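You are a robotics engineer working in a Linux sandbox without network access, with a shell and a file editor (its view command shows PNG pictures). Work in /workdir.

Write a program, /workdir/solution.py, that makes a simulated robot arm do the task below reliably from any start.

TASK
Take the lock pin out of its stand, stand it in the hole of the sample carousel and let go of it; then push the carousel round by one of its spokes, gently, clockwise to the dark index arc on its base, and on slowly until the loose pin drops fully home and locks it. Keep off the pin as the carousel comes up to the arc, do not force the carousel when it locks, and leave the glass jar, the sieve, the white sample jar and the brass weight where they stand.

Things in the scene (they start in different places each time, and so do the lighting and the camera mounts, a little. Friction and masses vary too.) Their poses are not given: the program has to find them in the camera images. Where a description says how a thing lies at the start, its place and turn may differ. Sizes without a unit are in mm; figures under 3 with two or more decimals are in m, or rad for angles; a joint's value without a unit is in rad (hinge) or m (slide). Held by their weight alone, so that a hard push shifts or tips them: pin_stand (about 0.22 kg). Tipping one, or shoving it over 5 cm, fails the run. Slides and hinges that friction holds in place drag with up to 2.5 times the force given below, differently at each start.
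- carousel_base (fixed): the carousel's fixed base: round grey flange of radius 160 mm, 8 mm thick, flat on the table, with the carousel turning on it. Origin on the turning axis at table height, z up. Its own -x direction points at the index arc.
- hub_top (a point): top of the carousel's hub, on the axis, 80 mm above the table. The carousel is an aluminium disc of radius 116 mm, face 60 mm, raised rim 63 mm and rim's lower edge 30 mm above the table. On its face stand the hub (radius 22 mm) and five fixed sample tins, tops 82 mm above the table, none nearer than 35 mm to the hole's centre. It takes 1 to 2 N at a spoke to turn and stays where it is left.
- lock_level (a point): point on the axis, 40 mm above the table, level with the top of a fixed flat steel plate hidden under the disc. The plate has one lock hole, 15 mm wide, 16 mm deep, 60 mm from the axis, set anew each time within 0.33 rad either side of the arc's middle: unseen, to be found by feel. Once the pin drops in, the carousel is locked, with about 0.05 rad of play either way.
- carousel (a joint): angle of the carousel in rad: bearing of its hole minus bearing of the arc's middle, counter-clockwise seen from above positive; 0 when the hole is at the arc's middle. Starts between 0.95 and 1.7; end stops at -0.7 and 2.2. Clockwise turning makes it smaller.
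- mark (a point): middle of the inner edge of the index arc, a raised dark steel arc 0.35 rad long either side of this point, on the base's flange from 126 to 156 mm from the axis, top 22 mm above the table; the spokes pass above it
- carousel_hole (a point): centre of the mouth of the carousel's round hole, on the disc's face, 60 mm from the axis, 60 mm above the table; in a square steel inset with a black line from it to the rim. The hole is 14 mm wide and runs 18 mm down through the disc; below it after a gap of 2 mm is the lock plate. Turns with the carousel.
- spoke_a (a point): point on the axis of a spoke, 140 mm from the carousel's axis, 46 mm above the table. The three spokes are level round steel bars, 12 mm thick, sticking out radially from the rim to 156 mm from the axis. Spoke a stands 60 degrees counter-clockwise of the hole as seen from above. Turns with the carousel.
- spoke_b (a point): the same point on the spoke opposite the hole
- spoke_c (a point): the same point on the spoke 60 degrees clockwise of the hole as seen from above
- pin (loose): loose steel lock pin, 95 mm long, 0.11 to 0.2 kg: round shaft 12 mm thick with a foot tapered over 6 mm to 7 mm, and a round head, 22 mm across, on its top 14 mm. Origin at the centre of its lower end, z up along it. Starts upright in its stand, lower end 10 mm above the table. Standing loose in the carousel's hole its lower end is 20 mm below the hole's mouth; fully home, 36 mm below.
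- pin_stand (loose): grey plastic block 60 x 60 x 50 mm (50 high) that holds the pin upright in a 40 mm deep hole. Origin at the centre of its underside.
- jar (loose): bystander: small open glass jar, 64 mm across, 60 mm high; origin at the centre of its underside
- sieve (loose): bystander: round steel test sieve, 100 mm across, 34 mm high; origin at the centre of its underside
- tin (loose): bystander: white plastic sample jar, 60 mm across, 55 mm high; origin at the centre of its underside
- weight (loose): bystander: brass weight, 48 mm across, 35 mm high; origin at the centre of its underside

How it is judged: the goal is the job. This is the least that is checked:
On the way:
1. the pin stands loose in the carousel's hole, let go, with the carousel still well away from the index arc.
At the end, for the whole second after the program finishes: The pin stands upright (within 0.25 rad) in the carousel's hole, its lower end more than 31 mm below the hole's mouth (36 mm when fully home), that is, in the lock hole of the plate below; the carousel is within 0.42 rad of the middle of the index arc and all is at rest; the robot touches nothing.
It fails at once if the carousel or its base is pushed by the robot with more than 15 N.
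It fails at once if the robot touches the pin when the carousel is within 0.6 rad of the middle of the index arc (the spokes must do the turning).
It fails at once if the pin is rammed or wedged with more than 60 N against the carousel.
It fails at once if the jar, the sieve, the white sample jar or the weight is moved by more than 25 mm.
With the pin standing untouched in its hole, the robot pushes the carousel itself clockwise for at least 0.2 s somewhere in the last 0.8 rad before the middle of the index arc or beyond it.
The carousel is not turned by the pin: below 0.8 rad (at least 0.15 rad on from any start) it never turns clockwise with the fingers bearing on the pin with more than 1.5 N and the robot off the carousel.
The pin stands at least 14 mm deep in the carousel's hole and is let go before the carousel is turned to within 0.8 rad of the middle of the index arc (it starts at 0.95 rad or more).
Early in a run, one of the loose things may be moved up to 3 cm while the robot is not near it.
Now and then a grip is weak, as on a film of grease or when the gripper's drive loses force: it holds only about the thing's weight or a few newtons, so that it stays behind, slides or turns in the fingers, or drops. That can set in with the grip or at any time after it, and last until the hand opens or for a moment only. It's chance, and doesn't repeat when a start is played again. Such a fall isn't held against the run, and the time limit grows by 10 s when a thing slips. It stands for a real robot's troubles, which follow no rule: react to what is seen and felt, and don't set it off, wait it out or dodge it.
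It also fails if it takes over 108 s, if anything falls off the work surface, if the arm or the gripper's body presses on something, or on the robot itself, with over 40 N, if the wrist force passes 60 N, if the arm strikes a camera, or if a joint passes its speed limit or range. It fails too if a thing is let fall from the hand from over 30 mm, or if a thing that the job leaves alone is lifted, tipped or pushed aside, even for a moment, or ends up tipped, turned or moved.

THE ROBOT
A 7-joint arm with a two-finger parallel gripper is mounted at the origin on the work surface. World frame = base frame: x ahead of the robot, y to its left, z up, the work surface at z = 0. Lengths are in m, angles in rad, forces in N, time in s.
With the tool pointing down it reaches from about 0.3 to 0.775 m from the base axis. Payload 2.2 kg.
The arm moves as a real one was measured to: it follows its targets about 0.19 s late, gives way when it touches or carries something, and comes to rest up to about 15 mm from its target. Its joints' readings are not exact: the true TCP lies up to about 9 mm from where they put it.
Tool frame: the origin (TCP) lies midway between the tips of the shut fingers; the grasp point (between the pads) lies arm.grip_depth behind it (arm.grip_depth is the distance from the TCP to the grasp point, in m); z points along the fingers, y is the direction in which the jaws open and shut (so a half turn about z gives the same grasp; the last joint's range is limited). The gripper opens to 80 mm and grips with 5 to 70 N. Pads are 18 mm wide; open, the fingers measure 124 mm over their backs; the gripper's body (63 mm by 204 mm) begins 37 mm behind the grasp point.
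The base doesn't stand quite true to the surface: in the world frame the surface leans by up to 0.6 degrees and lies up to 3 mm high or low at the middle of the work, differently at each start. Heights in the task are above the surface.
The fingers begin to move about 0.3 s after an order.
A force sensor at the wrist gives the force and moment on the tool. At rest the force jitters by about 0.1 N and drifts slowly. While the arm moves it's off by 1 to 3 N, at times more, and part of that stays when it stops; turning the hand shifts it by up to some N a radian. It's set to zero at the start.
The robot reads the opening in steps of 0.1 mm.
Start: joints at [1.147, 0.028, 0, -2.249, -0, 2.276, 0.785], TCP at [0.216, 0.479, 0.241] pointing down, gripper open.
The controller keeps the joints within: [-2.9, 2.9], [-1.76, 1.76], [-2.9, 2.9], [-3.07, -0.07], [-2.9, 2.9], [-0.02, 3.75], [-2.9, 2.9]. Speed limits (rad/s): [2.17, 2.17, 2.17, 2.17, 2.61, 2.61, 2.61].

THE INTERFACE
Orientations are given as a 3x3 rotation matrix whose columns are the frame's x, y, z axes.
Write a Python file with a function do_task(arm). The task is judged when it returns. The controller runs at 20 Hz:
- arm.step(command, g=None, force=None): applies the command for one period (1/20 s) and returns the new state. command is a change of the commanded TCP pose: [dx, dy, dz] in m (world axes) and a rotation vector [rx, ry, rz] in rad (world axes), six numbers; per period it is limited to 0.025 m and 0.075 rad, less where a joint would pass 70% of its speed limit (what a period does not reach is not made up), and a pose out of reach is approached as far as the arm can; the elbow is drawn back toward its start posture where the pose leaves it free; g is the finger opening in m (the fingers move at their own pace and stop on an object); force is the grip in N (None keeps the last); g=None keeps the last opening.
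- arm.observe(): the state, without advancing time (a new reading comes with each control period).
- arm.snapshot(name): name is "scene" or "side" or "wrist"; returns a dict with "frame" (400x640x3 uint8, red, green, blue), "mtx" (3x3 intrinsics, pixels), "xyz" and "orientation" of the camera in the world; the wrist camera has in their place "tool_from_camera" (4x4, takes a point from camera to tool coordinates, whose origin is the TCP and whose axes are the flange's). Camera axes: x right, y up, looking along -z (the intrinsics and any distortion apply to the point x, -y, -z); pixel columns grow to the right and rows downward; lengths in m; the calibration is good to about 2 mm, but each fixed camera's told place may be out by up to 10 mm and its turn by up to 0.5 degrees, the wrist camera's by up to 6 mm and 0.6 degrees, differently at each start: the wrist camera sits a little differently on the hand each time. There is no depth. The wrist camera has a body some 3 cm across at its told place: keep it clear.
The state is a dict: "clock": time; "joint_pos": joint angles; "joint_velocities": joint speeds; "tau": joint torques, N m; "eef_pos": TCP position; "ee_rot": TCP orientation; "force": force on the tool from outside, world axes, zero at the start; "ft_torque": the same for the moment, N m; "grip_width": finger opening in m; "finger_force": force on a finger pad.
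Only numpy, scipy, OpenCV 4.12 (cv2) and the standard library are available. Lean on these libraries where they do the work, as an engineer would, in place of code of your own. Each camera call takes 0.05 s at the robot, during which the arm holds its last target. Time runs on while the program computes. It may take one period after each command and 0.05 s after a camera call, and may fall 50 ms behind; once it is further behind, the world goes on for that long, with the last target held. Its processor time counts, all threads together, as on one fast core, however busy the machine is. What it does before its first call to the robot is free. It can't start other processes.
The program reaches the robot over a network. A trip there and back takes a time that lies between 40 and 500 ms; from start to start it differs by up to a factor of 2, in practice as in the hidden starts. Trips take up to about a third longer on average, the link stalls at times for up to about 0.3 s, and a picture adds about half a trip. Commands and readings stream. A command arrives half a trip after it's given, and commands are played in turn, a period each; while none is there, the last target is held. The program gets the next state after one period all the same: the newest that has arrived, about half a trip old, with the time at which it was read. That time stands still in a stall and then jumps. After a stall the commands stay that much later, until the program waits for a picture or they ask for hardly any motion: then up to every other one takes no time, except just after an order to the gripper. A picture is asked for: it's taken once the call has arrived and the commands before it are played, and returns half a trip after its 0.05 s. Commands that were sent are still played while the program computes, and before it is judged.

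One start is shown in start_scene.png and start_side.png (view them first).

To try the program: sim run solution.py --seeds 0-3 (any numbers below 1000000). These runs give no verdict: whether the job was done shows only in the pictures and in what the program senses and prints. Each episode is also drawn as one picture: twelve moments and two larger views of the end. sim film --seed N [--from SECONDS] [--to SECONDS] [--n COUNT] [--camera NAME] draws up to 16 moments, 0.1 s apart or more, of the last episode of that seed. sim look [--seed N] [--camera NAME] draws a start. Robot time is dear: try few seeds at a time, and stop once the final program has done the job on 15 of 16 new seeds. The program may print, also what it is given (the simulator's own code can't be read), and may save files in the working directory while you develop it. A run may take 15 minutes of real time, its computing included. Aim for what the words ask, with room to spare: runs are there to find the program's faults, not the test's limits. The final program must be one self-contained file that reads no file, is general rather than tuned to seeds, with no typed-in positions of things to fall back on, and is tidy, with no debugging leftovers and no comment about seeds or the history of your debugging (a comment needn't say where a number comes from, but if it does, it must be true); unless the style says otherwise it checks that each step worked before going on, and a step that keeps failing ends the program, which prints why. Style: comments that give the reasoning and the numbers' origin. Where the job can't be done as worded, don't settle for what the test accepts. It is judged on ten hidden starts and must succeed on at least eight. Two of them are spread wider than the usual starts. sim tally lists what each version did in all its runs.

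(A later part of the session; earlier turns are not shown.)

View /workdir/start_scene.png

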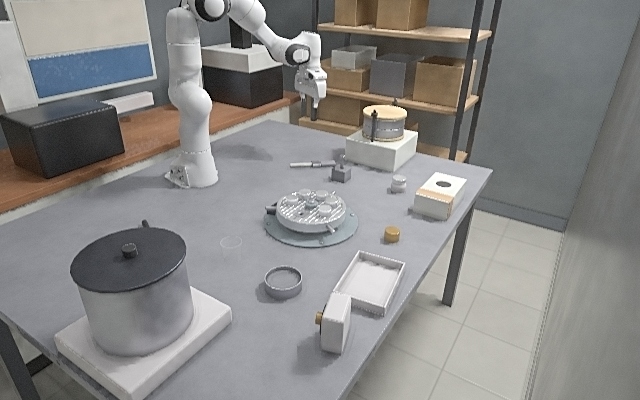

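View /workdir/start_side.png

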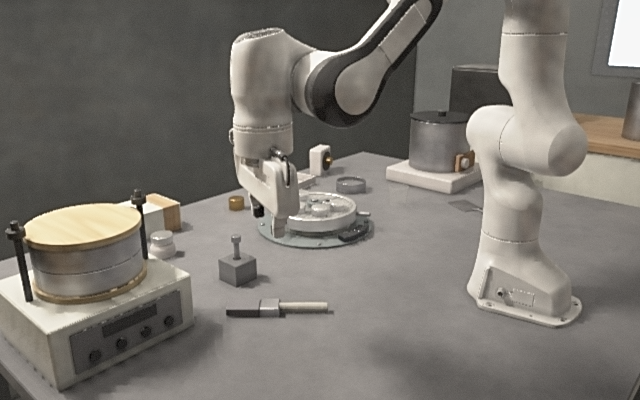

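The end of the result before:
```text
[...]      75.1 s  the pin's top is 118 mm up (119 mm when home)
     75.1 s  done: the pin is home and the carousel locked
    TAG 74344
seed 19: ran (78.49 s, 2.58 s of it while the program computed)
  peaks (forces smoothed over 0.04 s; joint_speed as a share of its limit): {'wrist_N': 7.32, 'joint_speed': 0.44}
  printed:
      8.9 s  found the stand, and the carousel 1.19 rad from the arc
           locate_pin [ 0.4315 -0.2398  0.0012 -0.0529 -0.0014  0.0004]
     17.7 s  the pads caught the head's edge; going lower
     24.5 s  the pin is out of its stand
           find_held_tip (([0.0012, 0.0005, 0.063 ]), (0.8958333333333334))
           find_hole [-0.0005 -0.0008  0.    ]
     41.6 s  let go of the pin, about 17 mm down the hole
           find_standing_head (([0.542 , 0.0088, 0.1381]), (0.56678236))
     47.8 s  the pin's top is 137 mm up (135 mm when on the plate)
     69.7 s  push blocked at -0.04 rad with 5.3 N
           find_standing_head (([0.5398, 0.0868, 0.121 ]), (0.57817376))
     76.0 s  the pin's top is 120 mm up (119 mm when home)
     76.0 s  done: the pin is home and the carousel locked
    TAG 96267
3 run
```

```bash
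cd /workdir; cat > fault.py <<'E'
_tp=take_pin
def take_pin(robot,*a):
    _tp(robot,*a); robot.grip(0.0135); robot.wait(.3); robot.grip(0.0,GRIP_FORCE)
E
cat solution.py rec.py fault.py > run.py; sim run run.py --seeds 15,16 | grep -v drawn | sed 's/np.float..//g;s/array//g'
```

```bash
cd /workdir; wc solution.py; sed -n 1,370p solution.py
```

```bash
cd /workdir; sed -n '371,$p' solution.py
```

```text
seed 15: ran (81.31 s, 2.31 s of it while the program computed)
  peaks (forces smoothed over 0.04 s; joint_speed as a share of its limit): {'wrist_N': 5.7, 'joint_speed': 0.26}
  printed:
      9.1 s  found the stand, and the carousel 1.31 rad from the arc
           locate_pin [ 0.5138  0.2916  0.0022  0.3518  0.0003 -0.0004]
     23.9 s  the pin is out of its stand
           find_held_tip (([0.001 , 0.0003, 0.063 ]), (0.875))
           find_hole [-0.0002 -0.0008  0.    ]
     42.6 s  let go of the pin, about 16 mm down the hole
           find_standing_head (([ 0.5626, -0.0484,  0.1332]), (0.4473684))
     48.6 s  the pin's top is 136 mm up (135 mm when on the plate)
     72.1 s  push blocked at -0.15 rad with 4.2 N
           find_standing_head (([0.5622, 0.0405, 0.1174]), (0.47314596))
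     79.0 s  the pin's top is 119 mm up (119 mm when home)
     79.0 s  done: the pin is home and the carousel locked
    TAG 44900
seed 16: ran (71.79 s, 2.4 s of it while the program computed)
  peaks (forces smoothed over 0.04 s; joint_speed as a share of its limit): {'wrist_N': 5.37, 'joint_speed': 0.27}
  printed:
      8.3 s  found the stand, and the carousel 0.99 rad from the arc
           locate_pin [ 0.5382  0.3276  0.0065  0.8037 -0.0005  0.0004]
     22.6 s  the pin is out of its stand
           find_held_tip (([-0.0011,  0.0006,  0.063 ]), (0.75))
           find_hole [-0.0005 -0.001   0.    ]
     39.9 s  let go of the pin, about 16 mm down the hole
           find_standing_head (([0.5545, 0.011 , 0.1392]), (0.48158538))
     46.2 s  the pin's top is 135 mm up (135 mm when on the plate)
     63.0 s  push blocked at 0.17 rad with 4.2 N
           find_standing_head (([0.527 , 0.0643, 0.1214]), (0.5455276))
     69.5 s  the pin's top is 118 mm up (119 mm when home)
     69.5 s  done: the pin is home and the carousel locked
    TAG 16749
2 run
```

```text
  916  6186 46827 solution.py
"""Stand the lock pin in the carousel's hole and turn the carousel until the pin drops home.

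Everything is measured with the wrist camera, by fitting the known outlines of the parts to
picture edges, and measured again from close by just before it is touched. The errors of the
joint readings are then nearly the same for the look and for the move, and drop out.
Units are m, rad, N and s. Poses are in the frame that the joint readings give.
"""
import cv2
import numpy as np
from scipy.optimize import least_squares
from scipy.spatial.transform import Rotation

cv2.setNumThreads(1)

DT = 0.05
UP = np.array([0.0, 0.0, 1.0])

# From the task's description.
FACE_Z, RIM_Z, HUB_Z, TIN_Z, ARC_Z, SPOKE_Z, PLATE_Z = 0.060, 0.063, 0.080, 0.082, 0.022, 0.046, 0.040
RIM_R, FLANGE_R, HOLE_AT = 0.116, 0.160, 0.060
ARC_HALF, LOCK_SPREAD, LOCK_DEPTH = 0.35, 0.33, 0.016
STAND_Z, STAND_HALF = 0.050, 0.030
PIN_LENGTH, SHAFT_R, TAPER, HEAD_R = 0.095, 0.006, 0.006, 0.011
HEAD_IN_STAND_Z = 0.010 + PIN_LENGTH
HEAD_LOOSE_Z = PLATE_Z + PIN_LENGTH
HEAD_HOME_Z = HEAD_LOOSE_Z - LOCK_DEPTH

# Measured in wrist pictures. The tins' bearings count from the hole, the flange bolts' from the arc.
RIM_INNER_R, TIN_AT, TIN_R, CAP_R = 0.106, 0.068, 0.021, 0.010  # the cap is the hub's top
TIN_BEARINGS = np.radians([75.0, 127.5, 180.0, -127.5, -75.0])
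BOLT_AT, BOLT_R, BOLT_Z = 0.146, 0.006, 0.012
BOLT_BEARINGS = np.radians([45.0, 135.0, -135.0, -45.0])
HEAD_TOP_R, HOLE_DARK_R = 0.0106, 0.0082  # the head's top face, and the hole's dark spot

# The pads take the shaft just under the head, where they have their whole length on it. The
# head's top must then lie between about 28 mm behind the TCP (head on the pads) and 42 mm (the palm).
HEAD_IN_HAND = 0.036
# How far the held pin sticks out. By where it met the plate, this was 57 to 64 mm as grasped and
# 68 mm after sliding in a weak grip until its head sat on the pads; take the middle.
STICK_OUT = 0.063
GRIP_FORCE = 30.0  # 15 times the heaviest pin's weight

# Fingertips 10 mm under the spoke's axis put it mid-pad and clear the arc by 14 mm. At 146 mm
# out, the 18 mm pads are wholly on the spoke and the hand's body is outside the rim.
PUSH_Z, PUSH_AT = SPOKE_Z - 0.010, 0.146
PUSH_GAP = 0.034  # the 12 mm spoke goes between the jaws with 11 mm to spare either side
CLEAR_Z = 0.175  # TCP height that clears the standing pin by 40 mm, and a carried pin the tins by 25
LAST_PUSH = 99.0  # of the 108 s allowed, this leaves enough to get clear and look at the result


class Failure(Exception):
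    """A step that cannot be made to work; ends the program."""


def radial(bearing):
    a = np.asarray(bearing, float)
    return np.stack([np.cos(a), np.sin(a), np.zeros_like(a)], -1)


def bearing_of(v):
    return np.arctan2(v[1], v[0])


def wrap(angle):
    return (angle + np.pi) % (2 * np.pi) - np.pi


def hand(yaw, pitch=0.0):
    """Tool pointing down, its x axis (the camera's side) at bearing `yaw`, tipped forward by `pitch`."""
    return Rotation.from_euler("yz", [-pitch, yaw]).as_matrix() @ np.diag([1.0, -1.0, -1.0])


def difference(a, b):
    """Pose a minus pose b: shift and rotation vector in world axes."""
    return np.r_[a[0] - b[0], Rotation.from_matrix(a[1] @ b[1].T).as_rotvec()]


def displaced(pose, by):
    return pose[0] + by[:3], Rotation.from_rotvec(by[3:]).as_matrix() @ pose[1]


# ---------------------------------------------------------------------------------------------
# Seeing. An outline is an array of edge points, each row a position and the edge's direction.

class View:
    """A wrist picture and the camera pose it was taken from."""

    def __init__(self, shot, pose, mount_shift):
        self.mtx, self.mount = np.array(shot["mtx"]), np.array(shot["tool_from_camera"])
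        self.image = cv2.GaussianBlur(shot["frame"].astype(np.float32), (0, 0), 0.8)
        self.tcp, self.tool = pose
        self.axes = self.tool @ self.mount[:3, :3] @ np.diag([1.0, -1.0, -1.0])
        self.shift_mount(mount_shift)

    def shift_mount(self, shift):
        self.eye = self.tcp + self.tool @ (self.mount[:3, 3] + shift)

    def from_tool(self, outline):
        return np.hstack([self.tcp + outline[:, :3] @ self.tool.T, outline[:, 3:] @ self.tool.T])

    def project(self, points):
        p = (points - self.eye) @ self.axes @ self.mtx.T
        return p[..., :2] / p[..., 2:]

    def footprint(self, z):
        """Opposite corners of the box round what the picture covers of the level z."""
        h, w = self.image.shape[:2]
        rays = np.array([[0, 0, 1], [w, 0, 1], [0, h, 1], [w, h, 1]]) @ np.linalg.inv(self.mtx).T @ self.axes.T
        corners = self.eye + rays * (z - self.eye[2]) / rays[:, 2:]
        return corners.min(0), corners.max(0)

    def sample(self, pixels):
        """Colours at an array of pixel positions; NaN outside the picture."""
        grid = pixels.reshape(-1, pixels.shape[-2], 2).astype(np.float32)
        colours = cv2.remap(self.image, grid, None, cv2.INTER_LINEAR,
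                            borderMode=cv2.BORDER_CONSTANT, borderValue=(np.nan,) * 3)
        return colours.reshape(pixels.shape[:-1] + (3,))

    def brightness(self, points):
        return self.sample(self.project(points)).mean(-1)

    def contrast(self, outline, offsets):
        """The outline's pixels, their normals, and the colour change per pixel at offsets along these."""
        uv = self.project(outline[:, :3])
        along = self.project(outline[:, :3] + 1e-4 * outline[:, 3:]) - uv
        along /= np.linalg.norm(along, axis=1, keepdims=True)
        normal = along[:, ::-1] * [1, -1]
        n, t = normal[:, None], along[:, None]
        at = uv[:, None] + n * np.asarray(offsets, float)[:, None]
        # Averaging along the edge suppresses noise, and brush marks that cross it.
        change = np.mean([self.sample(at + k * t + n / 2) - self.sample(at + k * t - n / 2)
                          for k in (-1.5, 0, 1.5)], 0)
        return uv, normal, np.sqrt(np.mean(change ** 2, -1))


def circle(centre, radius, n, start=0.0, stop=2 * np.pi):
    a = start + (stop - start) * (np.arange(n) + 0.5) / n
    return np.hstack([centre + radius * radial(a), radial(a + np.pi / 2)])


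def segment(a, b, n):
    share = (np.arange(n)[:, None] + 0.5) / n
    return np.hstack([a + share * (b - a), np.tile((b - a) / np.linalg.norm(b - a), (n, 1))])


def square(centre, half, yaw, n):
    corners = centre + half * np.sqrt(2) * radial(yaw + np.pi / 4 + np.pi / 2 * np.arange(5))
    return np.vstack([segment(a, b, n) for a, b in zip(corners, corners[1:])])


def tipped(outline, pivot, rotation_vector):
    turn = Rotation.from_rotvec(rotation_vector).as_matrix()
    return np.hstack([pivot + (outline[:, :3] - pivot) @ turn.T, outline[:, 3:] @ turn.T])


def fit_outline(views, outline, start, spread, reaches=(8, 5, 3, 2)):
    """Move outline(x, view) onto the nearest edges, looking ever fewer pixels away for them.

    `spread` is how far each parameter may be from `start`. Returns the parameters and the share
    of the outline's visible points that end within a pixel of an edge.
    """
    start = x = np.array(start, float)
    spread = np.array(spread, float)
    for reach in reaches:
        offsets = np.arange(-reach, reach + 0.01, 0.25)
        matches, visible = [], 0
        for view in views:
            uv, normal, c = view.contrast(outline(x, view), offsets)
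            seen = np.isfinite(c).all(1)
            c = np.nan_to_num(c)
            # Under one grey level per pixel, a peak is noise.
            peak = (c[:, 1:-1] >= c[:, :-2]) & (c[:, 1:-1] > c[:, 2:]) & (c[:, 1:-1] > 1.0)
            merit = peak * (np.sqrt(c) * np.exp(-0.5 * (offsets / reach) ** 2))[:, 1:-1]
            target = uv + normal * offsets[1 + merit.argmax(1), None]
            matches.append((view, seen & peak.any(1), target, normal))
            visible += max(seen.sum(), len(seen) / 3)

        def misfit(p):
            return np.concatenate([np.sum((view.project(outline(p, view)[:, :3]) - target) * normal, 1)[found]
                                   for view, found, target, normal in matches])

        x = least_squares(lambda p: np.r_[misfit(p), (p - start) / spread], x, x_scale=spread,
                          loss="cauchy", f_scale=reach / 4, max_nfev=6).x
    return x, np.sum(abs(misfit(x)) < 1.0) / visible


class Plan:
    """A picture laid out on a level plane, where a flat outline has its true shape and size."""

    def __init__(self, view, z, lo, hi, cell):
        xs, ys = np.arange(lo[0], hi[0], cell), np.arange(lo[1], hi[1], cell)
        self.cell, self.points = cell, np.stack(np.broadcast_arrays(xs[None], ys[:, None], z), -1)
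        plan = view.sample(view.project(self.points))
        gx, gy = (np.nan_to_num(cv2.Sobel(plan, cv2.CV_32F, *d, scale=1 / 8)) for d in ((1, 0), (0, 1)))
        xx, yy, xy = (gx * gx).mean(2), (gy * gy).mean(2), (gx * gy).mean(2)
        # Edge direction as a doubled angle, with its strength saturating at 1.5 grey levels a
        # cell: grey on grey then counts like a highlight, whichever side is the brighter.
        self.field = [cv2.GaussianBlur(f / (xx + yy + 1.5 ** 2), (0, 0), 0.7) for f in (yy - xx, -2 * xy)]

    def match(self, outline):
        """How well the outline, given about the origin, agrees with the edges round each cell (1 at best)."""
        cells = np.rint(outline[:, :2] / self.cell).astype(int)
        r = abs(cells).max()
        angle = 2 * np.arctan2(outline[:, 4], outline[:, 3])
        score = 0
        for field, weight in zip(self.field, (np.cos(angle), np.sin(angle))):
            kernel = np.zeros((2 * r + 1, 2 * r + 1), np.float32)
            np.add.at(kernel, (cells[:, 1] + r, cells[:, 0] + r), weight / len(weight))
            score = score + cv2.filter2D(field, -1, kernel, borderType=cv2.BORDER_CONSTANT)
        return score


def peak_of(score):
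    return np.unravel_index(score.argmax(), score.shape)


def match_at(view, centre, places, radius, cell):
    """For each row of `places` (offsets from `centre`), the summed match of a circle at them, give or take a cell."""
    half = abs(places).max() + radius + 3 * cell
    plan = Plan(view, centre[2], centre - half, centre + half, cell)
    score = cv2.dilate(plan.match(circle(0 * UP, radius, 64)), np.ones((3, 3)))
    cells = np.rint((half + places) / cell).astype(int)
    return cv2.blur(score, (3, 3))[cells[..., 1], cells[..., 0]].sum(1)


def find_mount_shift(views, opening):
    """How far the camera sits from its told place, from where it sees the open black pads."""
    grey = np.median([view.image[270:].mean(2) for view in views], 0)  # the median clears the background
    columns, rows = [], []
    for outward in (np.arange(0, 200), np.arange(540, 340, -1)):  # towards the gap, from either side
        window = grey[:, outward]
        threshold = 0.6 * np.median(window[:, 150:]) + 0.4 * np.percentile(window[:, :150], 5)
        dark = cv2.morphologyEx((window < threshold).astype(np.uint8), cv2.MORPH_OPEN, np.ones((5, 5)))
        count, labels, stats, _ = cv2.connectedComponentsWithStats(dark)
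        if count < 2:
            return None
        pad = labels == 1 + stats[1:, cv2.CC_STAT_AREA].argmax()
        inner = np.nonzero(pad.any(0))[0].max()
        if not 26 <= inner < len(outward) - 1:
            return None
        columns.append(outward[inner:inner + 2].mean())
        rows.append(269.5 + np.median(pad[:, inner - 26:inner - 12].argmax(0)))
    # The points of the tool that make these edges, from the mean over several mountings: the
    # pad faces' far corners, and the tips' edges on the camera's side.
    half, view = opening / 2, views[0]
    marks = np.array([[-0.0088, -half, 0], [-0.0088, half, 0], [0.0065, -half - 0.008, 0], [0.0065, half + 0.008, 0]])

    def misfit(shift):
        uv = view.project(view.tcp + (marks - shift) @ view.tool.T)
        return np.r_[uv[:2, 0] - columns, uv[2:, 1] - rows]

    fit = least_squares(misfit, np.zeros(3), x_scale=1e-3)
    return fit.x if np.linalg.norm(fit.x) < 0.011 and abs(fit.fun).max() < 4 else None


# The carousel's state is (x, y, z of the base's origin, bearing of the hole).

def hole_of(carousel):
    return carousel[:3] + HOLE_AT * radial(carousel[3]) + FACE_Z * UP


def rim_outline(origin, _view=None):
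    return np.vstack([circle(origin + RIM_Z * UP, r, 64) for r in (RIM_R, RIM_INNER_R)])


def tins_outline(carousel):
    return np.vstack([circle(carousel[:3] + TIN_Z * UP + TIN_AT * radial(carousel[3] + b), TIN_R, 20)
                      for b in TIN_BEARINGS])


def carousel_outline(carousel, _view=None):
    return np.vstack([rim_outline(carousel[:3]), tins_outline(carousel), circle(carousel[:3] + HUB_Z * UP, CAP_R, 20)])


def refine_carousel(views, carousel):
    """Fit the carousel's outline to the edges, true at the hole.

    Table, camera and joint readings together lean by a degree or so, which moves the rim by
    several pixels; so the outline may tip about the hole.
    """
    def outline(x, _view):
        return tipped(carousel_outline(x[:4]), hole_of(x), np.r_[x[4:], 0.0])

    x, quality = fit_outline(views, outline, np.r_[carousel, 0.0, 0.0], [0.003, 0.003, 0.003, 0.02, 0.01, 0.01], (8, 6, 4, 3, 2))
    return x[:4], quality


def refit_carousel(views, carousel):
    """The carousel as seen from close by, and the fit's quality.

    From here the tins' feet and shadows offer false edges a few millimetres from the true ones,
    so every pose within 12 mm and 0.06 rad is scored before the best one is refined.
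    """
    cell, play, half = 0.0015, 8, 0.135
    middle = round(half / cell)

    def window(score, offset=0 * UP):
        j, i = middle + np.rint(offset[:2] / cell).astype(int)
        return score[i - play:i + play + 1, j - play:j + play + 1]

    best = (-np.inf, None)
    for z in carousel[2] + np.arange(-0.009, 0.0091, 0.003):
        rims, tops = ([Plan(view, z + level, carousel - half, carousel + half, cell) for view in views]
                      for level in (RIM_Z, TIN_Z))
        rim = sum(plan.match(circle(0 * UP, r, 180)) for plan in rims for r in (RIM_R, RIM_INNER_R))
        tin, cap = (sum(plan.match(circle(0 * UP, r, 64)) for plan in tops) for r in (TIN_R, CAP_R))
        for bearing in carousel[3] + np.arange(-0.06, 0.061, 0.02):
            score = window(rim) + window(cap) + sum(window(tin, TIN_AT * radial(bearing + b)) for b in TIN_BEARINGS)
            if score.max() > best[0]:
                best = score.max(), np.r_[window(rims[0].points)[peak_of(score)][:2], z, bearing]
    return refine_carousel(views, best[1])


def find_carousel(view):
    """The carousel and the fit's quality: its centre from the rim, its turn from the tins."""
    plan = Plan(view, RIM_Z, *view.footprint(RIM_Z), 0.002)
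    score = plan.match(np.vstack([circle(0 * UP, r, 180) for r in (RIM_R, RIM_INNER_R)]))
    origin, _ = fit_outline([view], rim_outline, plan.points[peak_of(score)] - RIM_Z * UP, [0.01] * 3)
    bearings = np.arange(0, 2 * np.pi, 0.02)
    places = TIN_AT * radial(bearings[:, None] + TIN_BEARINGS)
    bearing = bearings[match_at(view, origin + TIN_Z * UP, places, TIN_R, 0.002).argmax()]
    return fit_outline([view], carousel_outline, np.r_[origin, bearing], [0.01, 0.01, 0.01, 0.1], (4, 3, 2))


def find_arc(views, carousel):
    """Bearing of the index arc's middle, or None.

    Shadows and glare blur the arc's ends, so the bearing comes from the four flange bolts. These
    repeat every quarter turn, but the carousel starts within a narrower range, 0.95 to 1.7.
    """
    bearings = carousel[3] - np.arange(0.8, 1.85, 0.01)
    places = BOLT_AT * radial(bearings[:, None] + BOLT_BEARINGS)
    score = sum(match_at(view, carousel[:3] + BOLT_Z * UP, places, BOLT_R, 0.0015) for view in views)
    arc = bearings[score.argmax()]

    def grey(offsets):
        ring = np.arange(0.136, 0.154, 0.002)[:, None, None] * radial(arc + offsets)
        return np.nanmedian([view.brightness(carousel[:3] + ARC_Z * UP + ring) for view in views])

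    on, beside = np.linspace(-ARC_HALF, ARC_HALF, 30), np.linspace(ARC_HALF, 2 * ARC_HALF, 15)
    return arc if score.max() > 2 * np.median(score) and grey(on) < 0.9 * grey(np.r_[-beside, beside]) else None


def find_hole(view, carousel):
    """The hole's mouth, or None: the dark round spot near where the carousel's pattern puts it."""
    near, cell = hole_of(carousel), 0.00025
    d = np.arange(-72, 73) * cell
    points = near + np.stack(np.broadcast_arrays(d[None], d[:, None], 0.0), -1)
    grey = view.brightness(points).astype(np.float32)
    # Clipped at the inset's own grey, so that glints on the mouth's edge do not pull.
    grey = np.fmin(grey, np.nanmedian(grey))
    r = np.hypot(d[None, 24:-24], d[24:-24, None])
    score = cv2.matchTemplate(grey, (r > HOLE_DARK_R).astype(np.float32), cv2.TM_CCOEFF_NORMED,
                              mask=(r < 0.012).astype(np.float32))
    i, j = peak_of(np.nan_to_num(score))
    return points[i + 48, j + 48] if score[i, j] > 0.6 else None


# The stand's state is (x, y, z of its origin, yaw, x and y by which the pin's head leans off centre).

def head_of(stand):
    return stand[:3] + np.r_[stand[4:6], HEAD_IN_STAND_Z]


def stand_outline(stand, _view=None):
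    return np.vstack([square(stand[:3] + STAND_Z * UP, STAND_HALF, stand[3], 20),
                      circle(head_of(stand), HEAD_TOP_R, 48)])


def find_stand(views, carousel, box, cell):
```

```text
    """The best match in the box for a square top with a round head above it: (score, stand)."""
    tops, heads = ([Plan(view, carousel[2] + z, *box, cell) for view in views] for z in (STAND_Z, HEAD_IN_STAND_Z))
    points = tops[0].points
    yaws = np.arange(0, np.pi / 2, np.pi / 30)
    squares = np.array([np.mean([top.match(square(0 * UP, STAND_HALF, yaw, 48)) for top in tops], 0) for yaw in yaws])
    rounds = np.mean([head.match(circle(0 * UP, HEAD_TOP_R, 64)) for head in heads], 0)
    play = round(0.004 / cell)  # the pin leans in its stand
    score = squares.max(0) + 0.6 * cv2.dilate(rounds, np.ones((2 * play + 1,) * 2))
    score[np.linalg.norm((points - carousel[:3])[..., :2], axis=-1) < FLANGE_R + STAND_HALF / 2] = 0
    best = peak_of(score)
    leans = (points - points[best])[..., :2]
    lean = leans[peak_of(np.where(abs(leans).max(-1) < (play + 0.5) * cell, rounds, -1))]
    return score[best], np.r_[points[best] - STAND_Z * UP, yaws[squares[:, best[0], best[1]].argmax()], lean]


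def held_pin_outline(tip, view):
    """Outline of the last 30 mm of the held pin, whose tip is given in tool coordinates."""
    end = tip - TAPER * UP  # the camera looks down along the shaft, which hides the taper
    to_eye = (view.eye - view.tcp) @ view.tool - end
    middle, half = bearing_of(to_eye), np.arccos(SHAFT_R / np.linalg.norm(to_eye[:2]))
    sides = end + SHAFT_R * radial([middle - half, middle + half])
    return view.from_tool(np.vstack([circle(end, SHAFT_R, 24, middle - half, middle + half)]
                                    + [segment(p, p - 0.03 * UP, 12) for p in sides]))


def find_held_tip(views):
    """Tip of the held pin in tool coordinates, and the fit's quality."""
    # The jaws fix the pin in y, but it may sit or lean to either side along x.
    tries = np.array([(x, y, 0.0) for x in np.arange(-0.012, 0.0121, 0.0005) for y in np.arange(-0.002, 0.0021, 0.0005)])
    score = 0
    for view in views:
        outlines = held_pin_outline(STICK_OUT * UP, view) + np.c_[tries @ view.tool.T, 0 * tries][:, None]
        contrast = view.contrast(outlines.reshape(-1, 6), [0])[2]
        score = score + np.minimum(np.nan_to_num(contrast), 5).reshape(len(tries), -1).mean(1)
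    xy, quality = fit_outline(views, lambda p, view: held_pin_outline(np.r_[p, STICK_OUT], view),
                              tries[score.argmax(), :2], [0.001, 0.001], (2.5, 2))
    return np.r_[xy, STICK_OUT], quality


def find_standing_head(views, carousel):
    """Top of the head of the pin in the carousel, and how well it matches in the two views."""
    hole, best = hole_of(carousel), (None, -np.inf)
    for view in views:  # place each camera by the carousel it sees, which is finer than the joints' readings
        seen, _ = refine_carousel([view], carousel)
        view.eye = view.eye + hole - hole_of(seen)
    for z in carousel[2] + np.arange(HEAD_HOME_Z - 0.008, HEAD_LOOSE_Z + 0.015, 0.001):
        plans = [Plan(view, z, hole - 0.032, hole + 0.032, 0.0007) for view in views]
        matches = [plan.match(circle(0 * UP, HEAD_TOP_R, 96)) for plan in plans]
        score = np.sqrt(np.prod(np.maximum(matches, 0), 0))  # the hub can pass for the head in one view, not in both
        score[np.linalg.norm((plans[0].points - hole)[..., :2], axis=-1) > 0.021] = 0
        if score.max() > best[1]:
            best = plans[0].points[peak_of(score)], score.max()

    def outline(head, _view):
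        """The top face tips as the pin leans (by up to 0.2 rad) about the middle of its hole."""
        axis = head - hole + 0.009 * UP
        return tipped(circle(head, HEAD_TOP_R, 48), head, np.cross(UP, axis) / np.linalg.norm(axis))

    return fit_outline(views, outline, best[0], [0.003, 0.003, 0.008], (6, 4, 3, 2))[0], best[1]


# ---------------------------------------------------------------------------------------------
# Moving

class Robot:
    """Follows a goal pose to about a millimetre, in spite of the arm's friction, sag and delay.

    The arm acts like a spring (K_HAND at the flange plus K_JOINT) that pulls on joints with dry
    friction; these three were fitted to recorded slow moves. The command leads the goal by the
    stretch that overcomes the friction, and a slow trim takes out what is left.
    """

    # Link lengths and twists (a, d, alpha) of a Panda; they reproduce the arm's TCP readings.
    LINKS = [(0, 0.333, 0), (0, 0, -np.pi / 2), (0, 0.316, np.pi / 2), (0.0825, 0, np.pi / 2),
             (-0.0825, 0.384, -np.pi / 2), (0, 0, np.pi / 2), (0.088, 0, np.pi / 2)]
    FLANGE = 0.107
    K_HAND = np.repeat([450.0, 17.0], 3)
    K_JOINT = np.diag([29.0, 22.0, 36.0, 18.0, 25.0, 18.0, 7.0])
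    FRICTION = 0.9 * np.array([0.85, 1.08, 0.6, 0.73, 0.55, 0.55, 0.27])  # a tenth short, so as not to hunt
    TRIM_LIMIT = np.repeat([0.015, 0.06], 3)

    def __init__(self, arm):
        self.arm, self.state = arm, arm.observe()
        self.goal = self.aim = self.sent = self.pose
        self.yaw, self.pitch = bearing_of(self.goal[1][:, 0]), 0.0
        self.trim, self.sliding = np.zeros(6), np.zeros(7)
        self.history = [(-np.inf, self.goal, self.aim)]
        self.readings = [self.state]
        self.mount_shift = np.zeros(3)
        # A picture takes one and a half trips and 0.05 s. The least of three leaves out stalls.
        clocks = []
        for _ in range(4):
            self.look()
            clocks.append(self.state["clock"])
        self.trip = float(np.clip((np.diff(clocks).min() - 0.05) / 1.5, 0.04, 0.5))
        self.lag = self.trip + 0.22  # from a command to the reading that shows it

    @property
    def pose(self):
        return np.array(self.state["eef_pos"]), np.array(self.state["ee_rot"])

    def force(self, n=3):
        return np.mean([s["force"] for s in self.readings[-n:]], 0)

    def contact_meter(self):
        """A function giving the force on the tool beyond the present one, even while the hand turns.

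        Part of the sensor's offset (some 5 N) turns with the hand; it is fitted to all readings so far.
        """
        turns = np.array([s["ee_rot"] for s in self.readings])
        forces = np.array([s["force"] for s in self.readings])
        offset = np.linalg.lstsq((turns - turns.mean(0))[:, :2, :2].reshape(-1, 2),
                                 (forces - forces.mean(0))[:, :2].ravel(), rcond=None)[0]
        zero = self.force(6) - self.pose[1][:, :2] @ offset
        return lambda: self.force() - self.pose[1][:, :2] @ offset - zero

    def look(self):
        shot = self.arm.snapshot("wrist")
        self.state = self.arm.observe()
        return View(shot, self.pose, self.mount_shift)

    def _jacobians(self):
        """Jacobians of the TCP and of the flange."""
        t, frames = np.eye(4), []
        for (a, d, alpha), q in zip(self.LINKS, self.state["joint_pos"]):
            ca, sa, c, s = np.cos(alpha), np.sin(alpha), np.cos(q), np.sin(q)
            t = t @ [[c, -s, 0, a], [s * ca, c * ca, -sa, -d * sa], [s * sa, c * sa, ca, d * ca], [0, 0, 0, 1]]
            frames.append(t[:3, 2:].T)
        axes, origins = np.swapaxes(frames, 0, 1)
        return [np.vstack([np.cross(axes, point - origins).T, axes.T])
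                for point in (self.pose[0], origins[-1] + self.FLANGE * axes[-1])]

    def _past(self, age):
        """Goal and aim as they were `age` before the present reading."""
        return next(h for h in reversed(self.history) if h[0] <= self.state["clock"] - age)[1:]

    def _update_trim(self, velocity):
        travel = difference(self._past(self.lag - 0.15)[0], self._past(self.lag + 0.15)[0]) / 0.3
        change = difference(self._past(self.lag)[1], self.pose) - self.trim
        for part, still, fast in ((slice(0, 3), 0.003, 0.08), (slice(3, 6), 0.02, 0.4)):
            rate = np.linalg.norm(travel[part])
            if rate > fast:
                return
            if rate > still:  # along the way, an error cannot be told from delay
                change[part] -= travel[part] * (change[part] @ travel[part]) / rate ** 2
        # Hold off while the arm swings about its path: chasing the swing would feed it.
        gain = 0.12 / (1 + np.sum((velocity[:3] - travel[:3]) ** 2) / 0.008 ** 2)
        self.trim = np.clip(self.trim + gain * change, -self.TRIM_LIMIT, self.TRIM_LIMIT)

    def tick(self, pos=None, yaw=None, pitch=None, trim=True, **grip):
        """One control period. Pass trim=False in contact, where the arm should give way."""
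        self.state = self.arm.observe()
        self.yaw, self.pitch = self.yaw if yaw is None else yaw, self.pitch if pitch is None else pitch
        self.goal = self.goal[0] if pos is None else pos, hand(self.yaw, self.pitch)
        tcp, flange = self._jacobians()
        if trim and self.state["clock"] > self.history[-1][0]:
            self._update_trim(tcp @ self.state["joint_velocities"])
        aim = displaced(self.goal, self.trim)
        # A joint's friction is taken to swing round over 3 mrad of wanted motion.
        self.sliding = np.clip(self.sliding + np.linalg.pinv(tcp) @ difference(aim, self.aim) / 0.0015, -1, 1)
        lead = tcp @ np.linalg.solve(flange.T * self.K_HAND @ flange + self.K_JOINT, self.FRICTION * self.sliding)
        step = difference(displaced(aim, lead), self.sent)
        step /= max(1, np.linalg.norm(step[:3]) / 0.022, np.linalg.norm(step[3:]) / 0.065)  # never get clipped
        self.aim, self.sent = aim, displaced(self.sent, step)
        self.history.append((self.state["clock"], self.goal, aim))
        self.state = self.arm.step(step, **grip)
        self.readings.append(self.state)

    def wait(self, seconds, **options):
        for _ in range(round(seconds / DT)):
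            self.tick(**options)

    def move(self, pos, yaw=None, pitch=None, speed=0.25, stop=None, **options):
        """Go straight to a pose. Returns False if stop() came true on the way."""
        start = np.r_[self.goal[0], self.yaw, self.pitch]
        way = np.r_[pos, self.yaw if yaw is None else yaw, self.pitch if pitch is None else pitch] - start
        cruise = max(np.linalg.norm(way[:3]) / speed, np.linalg.norm(way[3:]) / 1.0)
        ramp = np.clip(speed / 0.4, 0.2, 0.7)
        ticks = np.arange(int((cruise + ramp) / DT) + 1) + 0.5
        profile = np.minimum(np.minimum(ticks, ticks[::-1]) * DT / ramp, 1)
        for share in np.cumsum(profile) / profile.sum():
            here = start + share * way
            self.tick(here[:3], *here[3:], **options)
            if stop and stop():
                return False
        return True

    def settle(self, tolerance=0.001, patience=2.5, stop=None):
        """Wait until the arm has stayed on its goal for 0.2 s. Returns False if stop() came true."""
        steady = 0
        for _ in range(round((patience + self.lag) / DT)):
            self.tick()
            if stop and stop():
                return False
            error = difference(self.pose, self.goal)
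            close = np.linalg.norm(error[:3]) < tolerance and np.linalg.norm(error[3:]) < 10 * tolerance
            steady = steady + 1 if close else 0
            if steady == 4:
                break
        return True

    def look_from(self, pos, yaw=None, pitch=None, speed=0.25, tolerance=0.004, **grip):
        self.move(pos, yaw, pitch, speed, **grip)
        self.settle(tolerance, patience=1.5)
        # Picture and joint reading are some 0.05 s apart: at 0.02 rad/s, that is half a millimetre at most.
        for _ in range(3):
            view = self.look()
            if abs(np.array(self.state["joint_velocities"])).max() < 0.02:
                break
            self.wait(0.2, trim=False)
        return view

    def to_height(self, z, speed=0.1, **options):
        self.move(np.r_[self.goal[0][:2], z], speed=speed, **options)

    def upward_push(self, limit):
        """A stop condition: something pushes the tool up by `limit` more than it does now."""
        zero = self.force(5)[2]
        return lambda: self.force()[2] - zero > limit

    def grip(self, opening, force=None):
        """Order an opening and wait until the fingers have stopped. Returns the opening reached."""
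        self.tick(trim=False, g=opening, force=force)
        self.wait(self.trip + 0.4, trim=False)
        for _ in range(40):
            self.tick(trim=False)
            before = self.readings[-4]
            if self.state["clock"] > before["clock"] + 0.1 and abs(self.state["grip_width"] - before["grip_width"]) < 3e-4:
                break
        return self.state["grip_width"]

    def holds_shaft(self):
        return abs(self.state["grip_width"] - 2 * SHAFT_R) < 0.003


# ---------------------------------------------------------------------------------------------
# The job

def report(robot, text):
    print(f"{robot.state['clock']:5.1f} s  {text}")


def survey(robot):
    """Calibrate the camera's mount and find carousel, arc and stand from high above the table."""
    # Pitched by the camera's own tilt, the hand looks straight down on 0.8 x 0.5 m. The first
    # row of three pictures covers the middle of the arm's reach; the others go to its ends.
    views, carousel, arc, best = [], None, None, (0.0, None)
    for x, ys in ((0.48, (0.24, 0.0, -0.24)), (0.58, (-0.24, 0.0, 0.24)), (0.38, (0.28, 0.0, -0.28))):
        row = []
        for y in ys:
            robot.move([x, y, 0.42], 0.0, 0.34, speed=0.3)
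            robot.wait(robot.lag + 0.2)
            row.append(robot.look())
        views += row
        if not robot.mount_shift.any():
            shift = find_mount_shift(views, robot.state["grip_width"])
            if shift is None:
                continue
            robot.mount_shift = shift
            for view in views:
                view.shift_mount(shift)
        if carousel is None:
            found, quality = find_carousel(row[1])
            if quality < 0.78:  # true fits reach about 0.9
                continue
            carousel = found
        arc = find_arc(row, carousel) if arc is None else arc
        matches = [find_stand([view], carousel, view.footprint(STAND_Z), 0.002) for view in row[::2]]
        best = max([best] + matches, key=lambda match: match[0])
        if arc is not None and best[0] > 0.8:  # the stand scores about 1, other things up to about 0.65
            report(robot, f"found the stand, and the carousel {wrap(carousel[3] - arc):.2f} rad from the arc")
            return carousel, arc, best[1]
    missing = ("fingertips" if not robot.mount_shift.any() else "carousel" if carousel is None
               else "index arc" if arc is None else "pin in its stand")
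    raise Failure(f"cannot find the {missing} in the pictures")


def locate_pin(robot, carousel, stand, attempt):
    """Measure the stand from close by, ending with the open hand over the pin. None if it is not clearly seen."""
    # Each attempt looks from another side, for other reflections. The search is afresh and
    # reaches 60 mm round (plus the outline's size), since the stand may have been moved.
    aside = 0.04 * radial(np.pi + attempt * np.pi / 2)
    far = robot.look_from(stand[:3] + aside + CLEAR_Z * UP, 0.0, 0.0, speed=0.3, g=0.05)
    score, found = find_stand([far], carousel, (stand[:2] - 0.1, stand[:2] + 0.1), 0.001)
    if score < 0.55:
        return None
    spread = [0.004, 0.004, 0.004, 0.1, 0.003, 0.003]
    found, _ = fit_outline([far], stand_outline, found, spread)
    # A second picture from lower down gives the height by parallax.
    near = robot.look_from(head_of(found) + 0.022 * UP, speed=0.08, tolerance=0.0015)
    found, quality = fit_outline([far, near], stand_outline, found, spread, (10, 6, 4, 3, 2))
    return found if quality > 0.42 else None  # true fits reach 0.5 or more


def grasp_pin(robot, stand):
    """Go down round the pin and close on its shaft. Returns whether that worked."""
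    grasp = head_of(stand) - HEAD_IN_HAND * UP
    grasp[:2] -= stand[4:6] * (HEAD_IN_HAND - robot.arm.grip_depth) / PIN_LENGTH  # the shaft leans out less
    touched = robot.upward_push(2.5)
    if not (robot.move(grasp, speed=0.035, stop=touched) and robot.settle(stop=touched)):
        z = robot.pose[0][2]
        report(robot, f"touched something {1000 * (z - grasp[2]):.0f} mm above the grasp")
        if z > grasp[2] + 0.008:  # too early to be the palm on the head
            return False
        robot.move(np.r_[grasp[:2], z + 0.005], speed=0.04)
        robot.settle()
    if abs(robot.grip(0.0, GRIP_FORCE) - 2 * HEAD_R) < 0.003:
        report(robot, "the pads caught the head's edge; going lower")
        robot.grip(0.04)
        robot.to_height(robot.pose[0][2] - 0.006, speed=0.02, stop=touched)
        robot.settle(stop=touched)
        robot.grip(0.0, GRIP_FORCE)
    return robot.holds_shaft()


def take_pin(robot, carousel, stand):
    """Lift the pin out of its stand."""
    for attempt in range(4):
        found = locate_pin(robot, carousel, stand, attempt)
        if found is None:
            report(robot, "the pin is not clearly seen in its stand")
        else:
            stand = found
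            if grasp_pin(robot, stand):
                robot.to_height(robot.goal[0][2] + 0.05, speed=0.04)  # slowly, out of the 40 mm hole
                robot.to_height(stand[2] + CLEAR_Z)
                robot.wait(robot.lag)
                if robot.holds_shaft():
                    report(robot, "the pin is out of its stand")
                    return
            report(robot, "the pin is not in the hand")
            robot.grip(0.05)
        robot.to_height(stand[2] + CLEAR_Z)
    raise Failure("cannot take the pin out of its stand")


def release_pin(robot, head_z):
    """Let go of the seated pin, whose top is at head_z."""
    robot.move(robot.pose[0], speed=0.04, trim=False)  # unload it first
    # If the pin has slid, its head sits on the pads, and an opening finger would take it along
    # and lever the pin out. So only loosen the grip, slide the pads down the shaft, and then open.
    robot.grip(2 * SHAFT_R + 0.004)
    z = min(head_z - HEAD_IN_HAND, robot.pose[0][2] - 0.002)
    for _ in range(3):
        touched = robot.upward_push(3.5)  # the palm on the head
        robot.to_height(z, speed=0.02, stop=touched)
        robot.settle(0.0015, patience=0.8, stop=touched)
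        if robot.grip(0.08) > 0.07 and robot.state["finger_force"] < 0.2:
            return
        report(robot, "the pin still leans on a finger")
        robot.grip(2 * SHAFT_R + 0.004)
        z -= 0.004
    raise Failure("cannot get the fingers free of the pin")


def stand_pin(robot, carousel):
    """Stand the held pin in the carousel's hole and let go. Returns the carousel as seen from close by."""
    needed = 0.013
    for _ in range(5):
        far = robot.look_from(hole_of(carousel) + (CLEAR_Z - FACE_Z) * UP, speed=0.18)
        if not robot.holds_shaft():
            raise Failure("the pin has dropped out of the hand")
        found, quality = refit_carousel([far], carousel)
        if quality < 0.4:  # true fits reach about 0.7
            report(robot, "the carousel is not clearly seen")
            continue
        carousel = found
        # With the tip 30 mm up, the shaft does not yet hide the hole from the camera.
        near = robot.look_from(hole_of(carousel) + (STICK_OUT + 0.03) * UP, speed=0.06, tolerance=0.0015)
        # The pin may have slid or turned in the fingers, so measure it here, and at every try.
        tip, quality = find_held_tip([far, near])
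        hole = find_hole(near, carousel)
        if hole is None or quality < 0.4:
            report(robot, "the hole or the pin's tip is not clearly seen")
            continue
        mouth = hole - robot.goal[1] @ tip  # where the TCP is when the tip is in the mouth
        touched = robot.upward_push(4.0)
        if robot.move(mouth + 0.01 * UP, speed=0.03, stop=touched) and robot.settle(0.0008, stop=touched):
            # The taper centres the pin, the arm giving way. Aiming 7 mm past the plate seats
            # even a pin that sticks out least.
            if robot.move(mouth - (FACE_Z - PLATE_Z + 0.007) * UP, speed=0.014, stop=touched, trim=False):
                robot.wait(robot.lag + 0.2, trim=False)
        # Give or take the 5 mm that the stick-out is unsure by, a seated pin is 20 mm down and
        # one caught on the mouth 6 mm at most. A depth between the two that comes again after a
        # fresh look is an error of the heights, not of the aim.
        depth = mouth[2] - robot.pose[0][2]
        if depth > needed and robot.holds_shaft():
            release_pin(robot, hole[2] - FACE_Z + HEAD_LOOSE_Z)
            report(robot, f"let go of the pin, about {1000 * depth:.0f} mm down the hole")
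            robot.to_height(carousel[2] + CLEAR_Z)
            return carousel
        report(robot, f"the pin stopped about {1000 * depth:.0f} mm down the hole; lifting it to look again")
        needed = 0.009 if depth > 0.009 else 0.013
        robot.to_height(mouth[2] + 0.015, speed=0.04, trim=False)
    raise Failure("cannot get the pin into the carousel's hole")


def inspect(robot, carousel):
    """Look down on the pin from two places 100 mm apart. Returns the carousel and the height of the pin's top."""
    over = hole_of(carousel) + (CLEAR_Z + 0.01 - FACE_Z) * UP - 0.02 * radial(robot.yaw)
    for _ in range(2):
        places = [over + side * radial(robot.yaw + np.pi / 2) for side in (-0.05, 0.05)]
        places.sort(key=lambda place: np.linalg.norm(place - robot.goal[0]))
        views = [robot.look_from(place, speed=0.15, tolerance=0.002) for place in places]
        found, quality = refit_carousel(views, carousel)
        head, score = find_standing_head(views, found)
        if quality > 0.4 and score > 0.35:  # true fits reach about 0.7 and 0.5; with no pin the score is under 0.3
            return found, head[2] - found[2]
        over = over + 0.03 * UP
    raise Failure("cannot see the pin standing in the carousel")


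class Pusher:
    """Turns the carousel with a spoke between the open jaws. Angles are the carousel's, from the arc's middle."""

    # The pin begins to fall 0.07 rad before its hole and has 0.05 rad of play after it; the
    # rest of the margin is for the errors of the arc's and the hand's bearings.
    SEARCH = LOCK_SPREAD + 0.15
    SLACK = (PUSH_GAP / 2 - 0.006) / PUSH_AT  # turn of the hand from mid-gap to touching the spoke

    def __init__(self, robot, carousel, arc):
        self.robot, self.origin = robot, carousel[:3]
        self.angle = wrap(carousel[3] - arc)
        # The hand lies along the rim, so that its body clears the tins, with the camera outward
        # or inward; inward, it is skewed 0.2 rad to keep the camera off the pin. Of the three
        # spokes and these ways round, take the nearest that the arm can follow all the way. At
        # the last joint's limit the skew may grow to 0.42 rad, which still clears rim and tins.
        options = []
        angles = np.linspace(max(self.angle, self.SEARCH), -self.SEARCH, 12)
        for from_hole, skew in ((-np.pi / 3, 0.2), (np.pi / 3, -0.2), (np.pi, 0.0)):
            spoke = wrap(arc + from_hole)
            path = self.origin + PUSH_AT * radial(spoke + angles)
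            reach = np.hypot(path[:, 0], path[:, 1])
            for half_turns in range(-3, 4):
                square_on = spoke + angles + half_turns * np.pi
                wanted = square_on + skew * (half_turns % 2)
                yaws = self.within_range(wanted, path)
                if abs(yaws - square_on).max() < 0.42 and 0.32 < reach.min() and reach.max() < 0.755:
                    cost = abs(yaws[0] - robot.yaw) + 20 * abs(yaws - wanted).max() + 100 * max(reach.max() - 0.72, 0)
                    options.append((cost, spoke, wanted[0] - spoke - angles[0]))
        if not options:
            raise Failure("no spoke is within the arm's reach all the way to the arc")
        _, self.spoke, self.facing = min(options)

    @staticmethod
    def within_range(yaw, pos):
        """The nearest yaw that keeps the last joint 0.2 rad inside its range of 2.9 either way."""
        middle = np.pi / 4 + np.arctan2(pos[..., 1], pos[..., 0])
        return np.clip(yaw, middle - 2.7, middle + 2.7)

    def pose(self, angle, z=PUSH_Z):
        """TCP position and yaw that have the spoke mid-gap at this angle."""
        pos = self.origin + PUSH_AT * radial(self.spoke + angle) + z * UP
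        return pos, self.within_range(self.spoke + angle + self.facing, pos)

    def engage(self):
        """Lower the jaws over the spoke. Returns False if they land on something."""
        robot = self.robot
        robot.move(*self.pose(self.angle, CLEAR_Z), g=PUSH_GAP)
        robot.wait(robot.lag)  # the hand's body must be round before it comes down beside the pin
        robot.move(*self.pose(self.angle, SPOKE_Z + 0.025), speed=0.12)
        robot.settle(0.002)
        touched = robot.upward_push(3.5)
        return robot.move(*self.pose(self.angle), speed=0.025, stop=touched) and robot.settle(0.0015, stop=touched)

    def sweep(self, sense):
        """Push (-1 clockwise, +1 back) and let up again. Returns why: "blocked", "passed", "missed" or "late"."""
        robot = self.robot
        # At the lock the force grows by 0.45 N per mm commanded until the stop takes effect:
        # creep so that this is 3 N at most, even if the link stalls for 0.3 s.
        creep = min(0.011, 0.0065 / (robot.trip + 0.4))
        wrist_force = robot.contact_meter()
        goal, start, speed, contact_at, drags, outcome = self.angle, self.angle, 0.0, None, [], None
        while outcome is None:
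            before_arc = goal + self.SLACK > self.SEARCH + 0.05
            speed += np.clip((0.028 if before_arc and contact_at is not None else creep) - speed, -0.003, 0.002)
            goal += sense * speed * DT / PUSH_AT
            robot.tick(*self.pose(goal))
            at = wrap(bearing_of(robot.pose[0] - self.origin) - self.spoke)
            # The pad reading is half the push on one pad, and free of the wrist sensor's drift.
            drag = 2 * np.mean([s["finger_force"] for s in robot.readings[-2:]])
            wrist = -sense * wrist_force() @ radial(self.spoke + at + np.pi / 2)
            if contact_at is None and max(drag, wrist - 2.0) > 0.5:
                contact_at = at
            if contact_at is not None:
                self.angle = at - sense * self.SLACK
                if abs(at - contact_at) > 0.02:
                    drags.append(drag)
            # Turning takes 5 N at most. Locked means 2.5 N over what it has taken of late.
            usual = np.median(drags[-70:-12]) if len(drags) > 24 and not before_arc else np.inf
            if drag > min(usual + 2.5, 8.0) or wrist > 10.0:
                outcome = "blocked"
            elif sense * self.angle > self.SEARCH and contact_at is not None:
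                outcome = "passed"
            elif contact_at is None and abs(at - start) > 3 * self.SLACK:
                outcome = "missed"
            elif robot.state["clock"] > LAST_PUSH:
                outcome = "late"
        robot.tick(*self.pose(at - sense * self.SLACK / 2), trim=False)
        robot.wait(robot.lag + 0.2, trim=False)
        report(robot, f"push {outcome} at {self.angle:.2f} rad with {drag:.1f} N")
        return outcome

    def leave(self):
        self.robot.to_height(self.origin[2] + SPOKE_Z + 0.02, speed=0.06, trim=False)
        self.robot.to_height(self.origin[2] + CLEAR_Z + 0.01, speed=0.15)


def lock_carousel(robot, carousel, arc):
    """Turn the carousel until the pin is seen to be home."""
    sense = -1
    for _ in range(3):
        pusher = Pusher(robot, carousel, arc)
        if pusher.engage():
            # A leaning pin can hang by friction and pass over the lock hole, or catch on its far
            # edge. Going the other way rocks it loose.
            while (outcome := pusher.sweep(sense)) == "passed":
                sense = -sense
            if outcome == "blocked" and pusher.angle < pusher.SEARCH:
                sense = -sense
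        else:
            report(robot, "the fingers landed on something beside the spoke")
        pusher.leave()
        carousel, top = inspect(robot, np.r_[carousel[:3], arc + pusher.angle])
        report(robot, f"the pin's top is {1000 * top:.0f} mm up ({1000 * HEAD_HOME_Z:.0f} mm when home)")
        if top < HEAD_HOME_Z + 0.005:  # good to about 2 mm; with only its taper in, the pin stands 10 mm higher
            return
        if robot.state["clock"] > LAST_PUSH - 10:
            break
    raise Failure("the pin does not drop home")


def do_task(arm):
    robot = Robot(arm)
    try:
        carousel, arc, stand = survey(robot)
        take_pin(robot, carousel, stand)
        carousel = stand_pin(robot, carousel)
        carousel, top = inspect(robot, carousel)
        report(robot, f"the pin's top is {1000 * top:.0f} mm up ({1000 * HEAD_LOOSE_Z:.0f} mm when on the plate)")
        if top > HEAD_LOOSE_Z + 0.01:
            raise Failure("the pin stands too high in the carousel's hole")
        lock_carousel(robot, carousel, arc)
        report(robot, "done: the pin is home and the carousel locked")
    except Failure as failure:
        report(robot, f"giving up: {failure}")
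```

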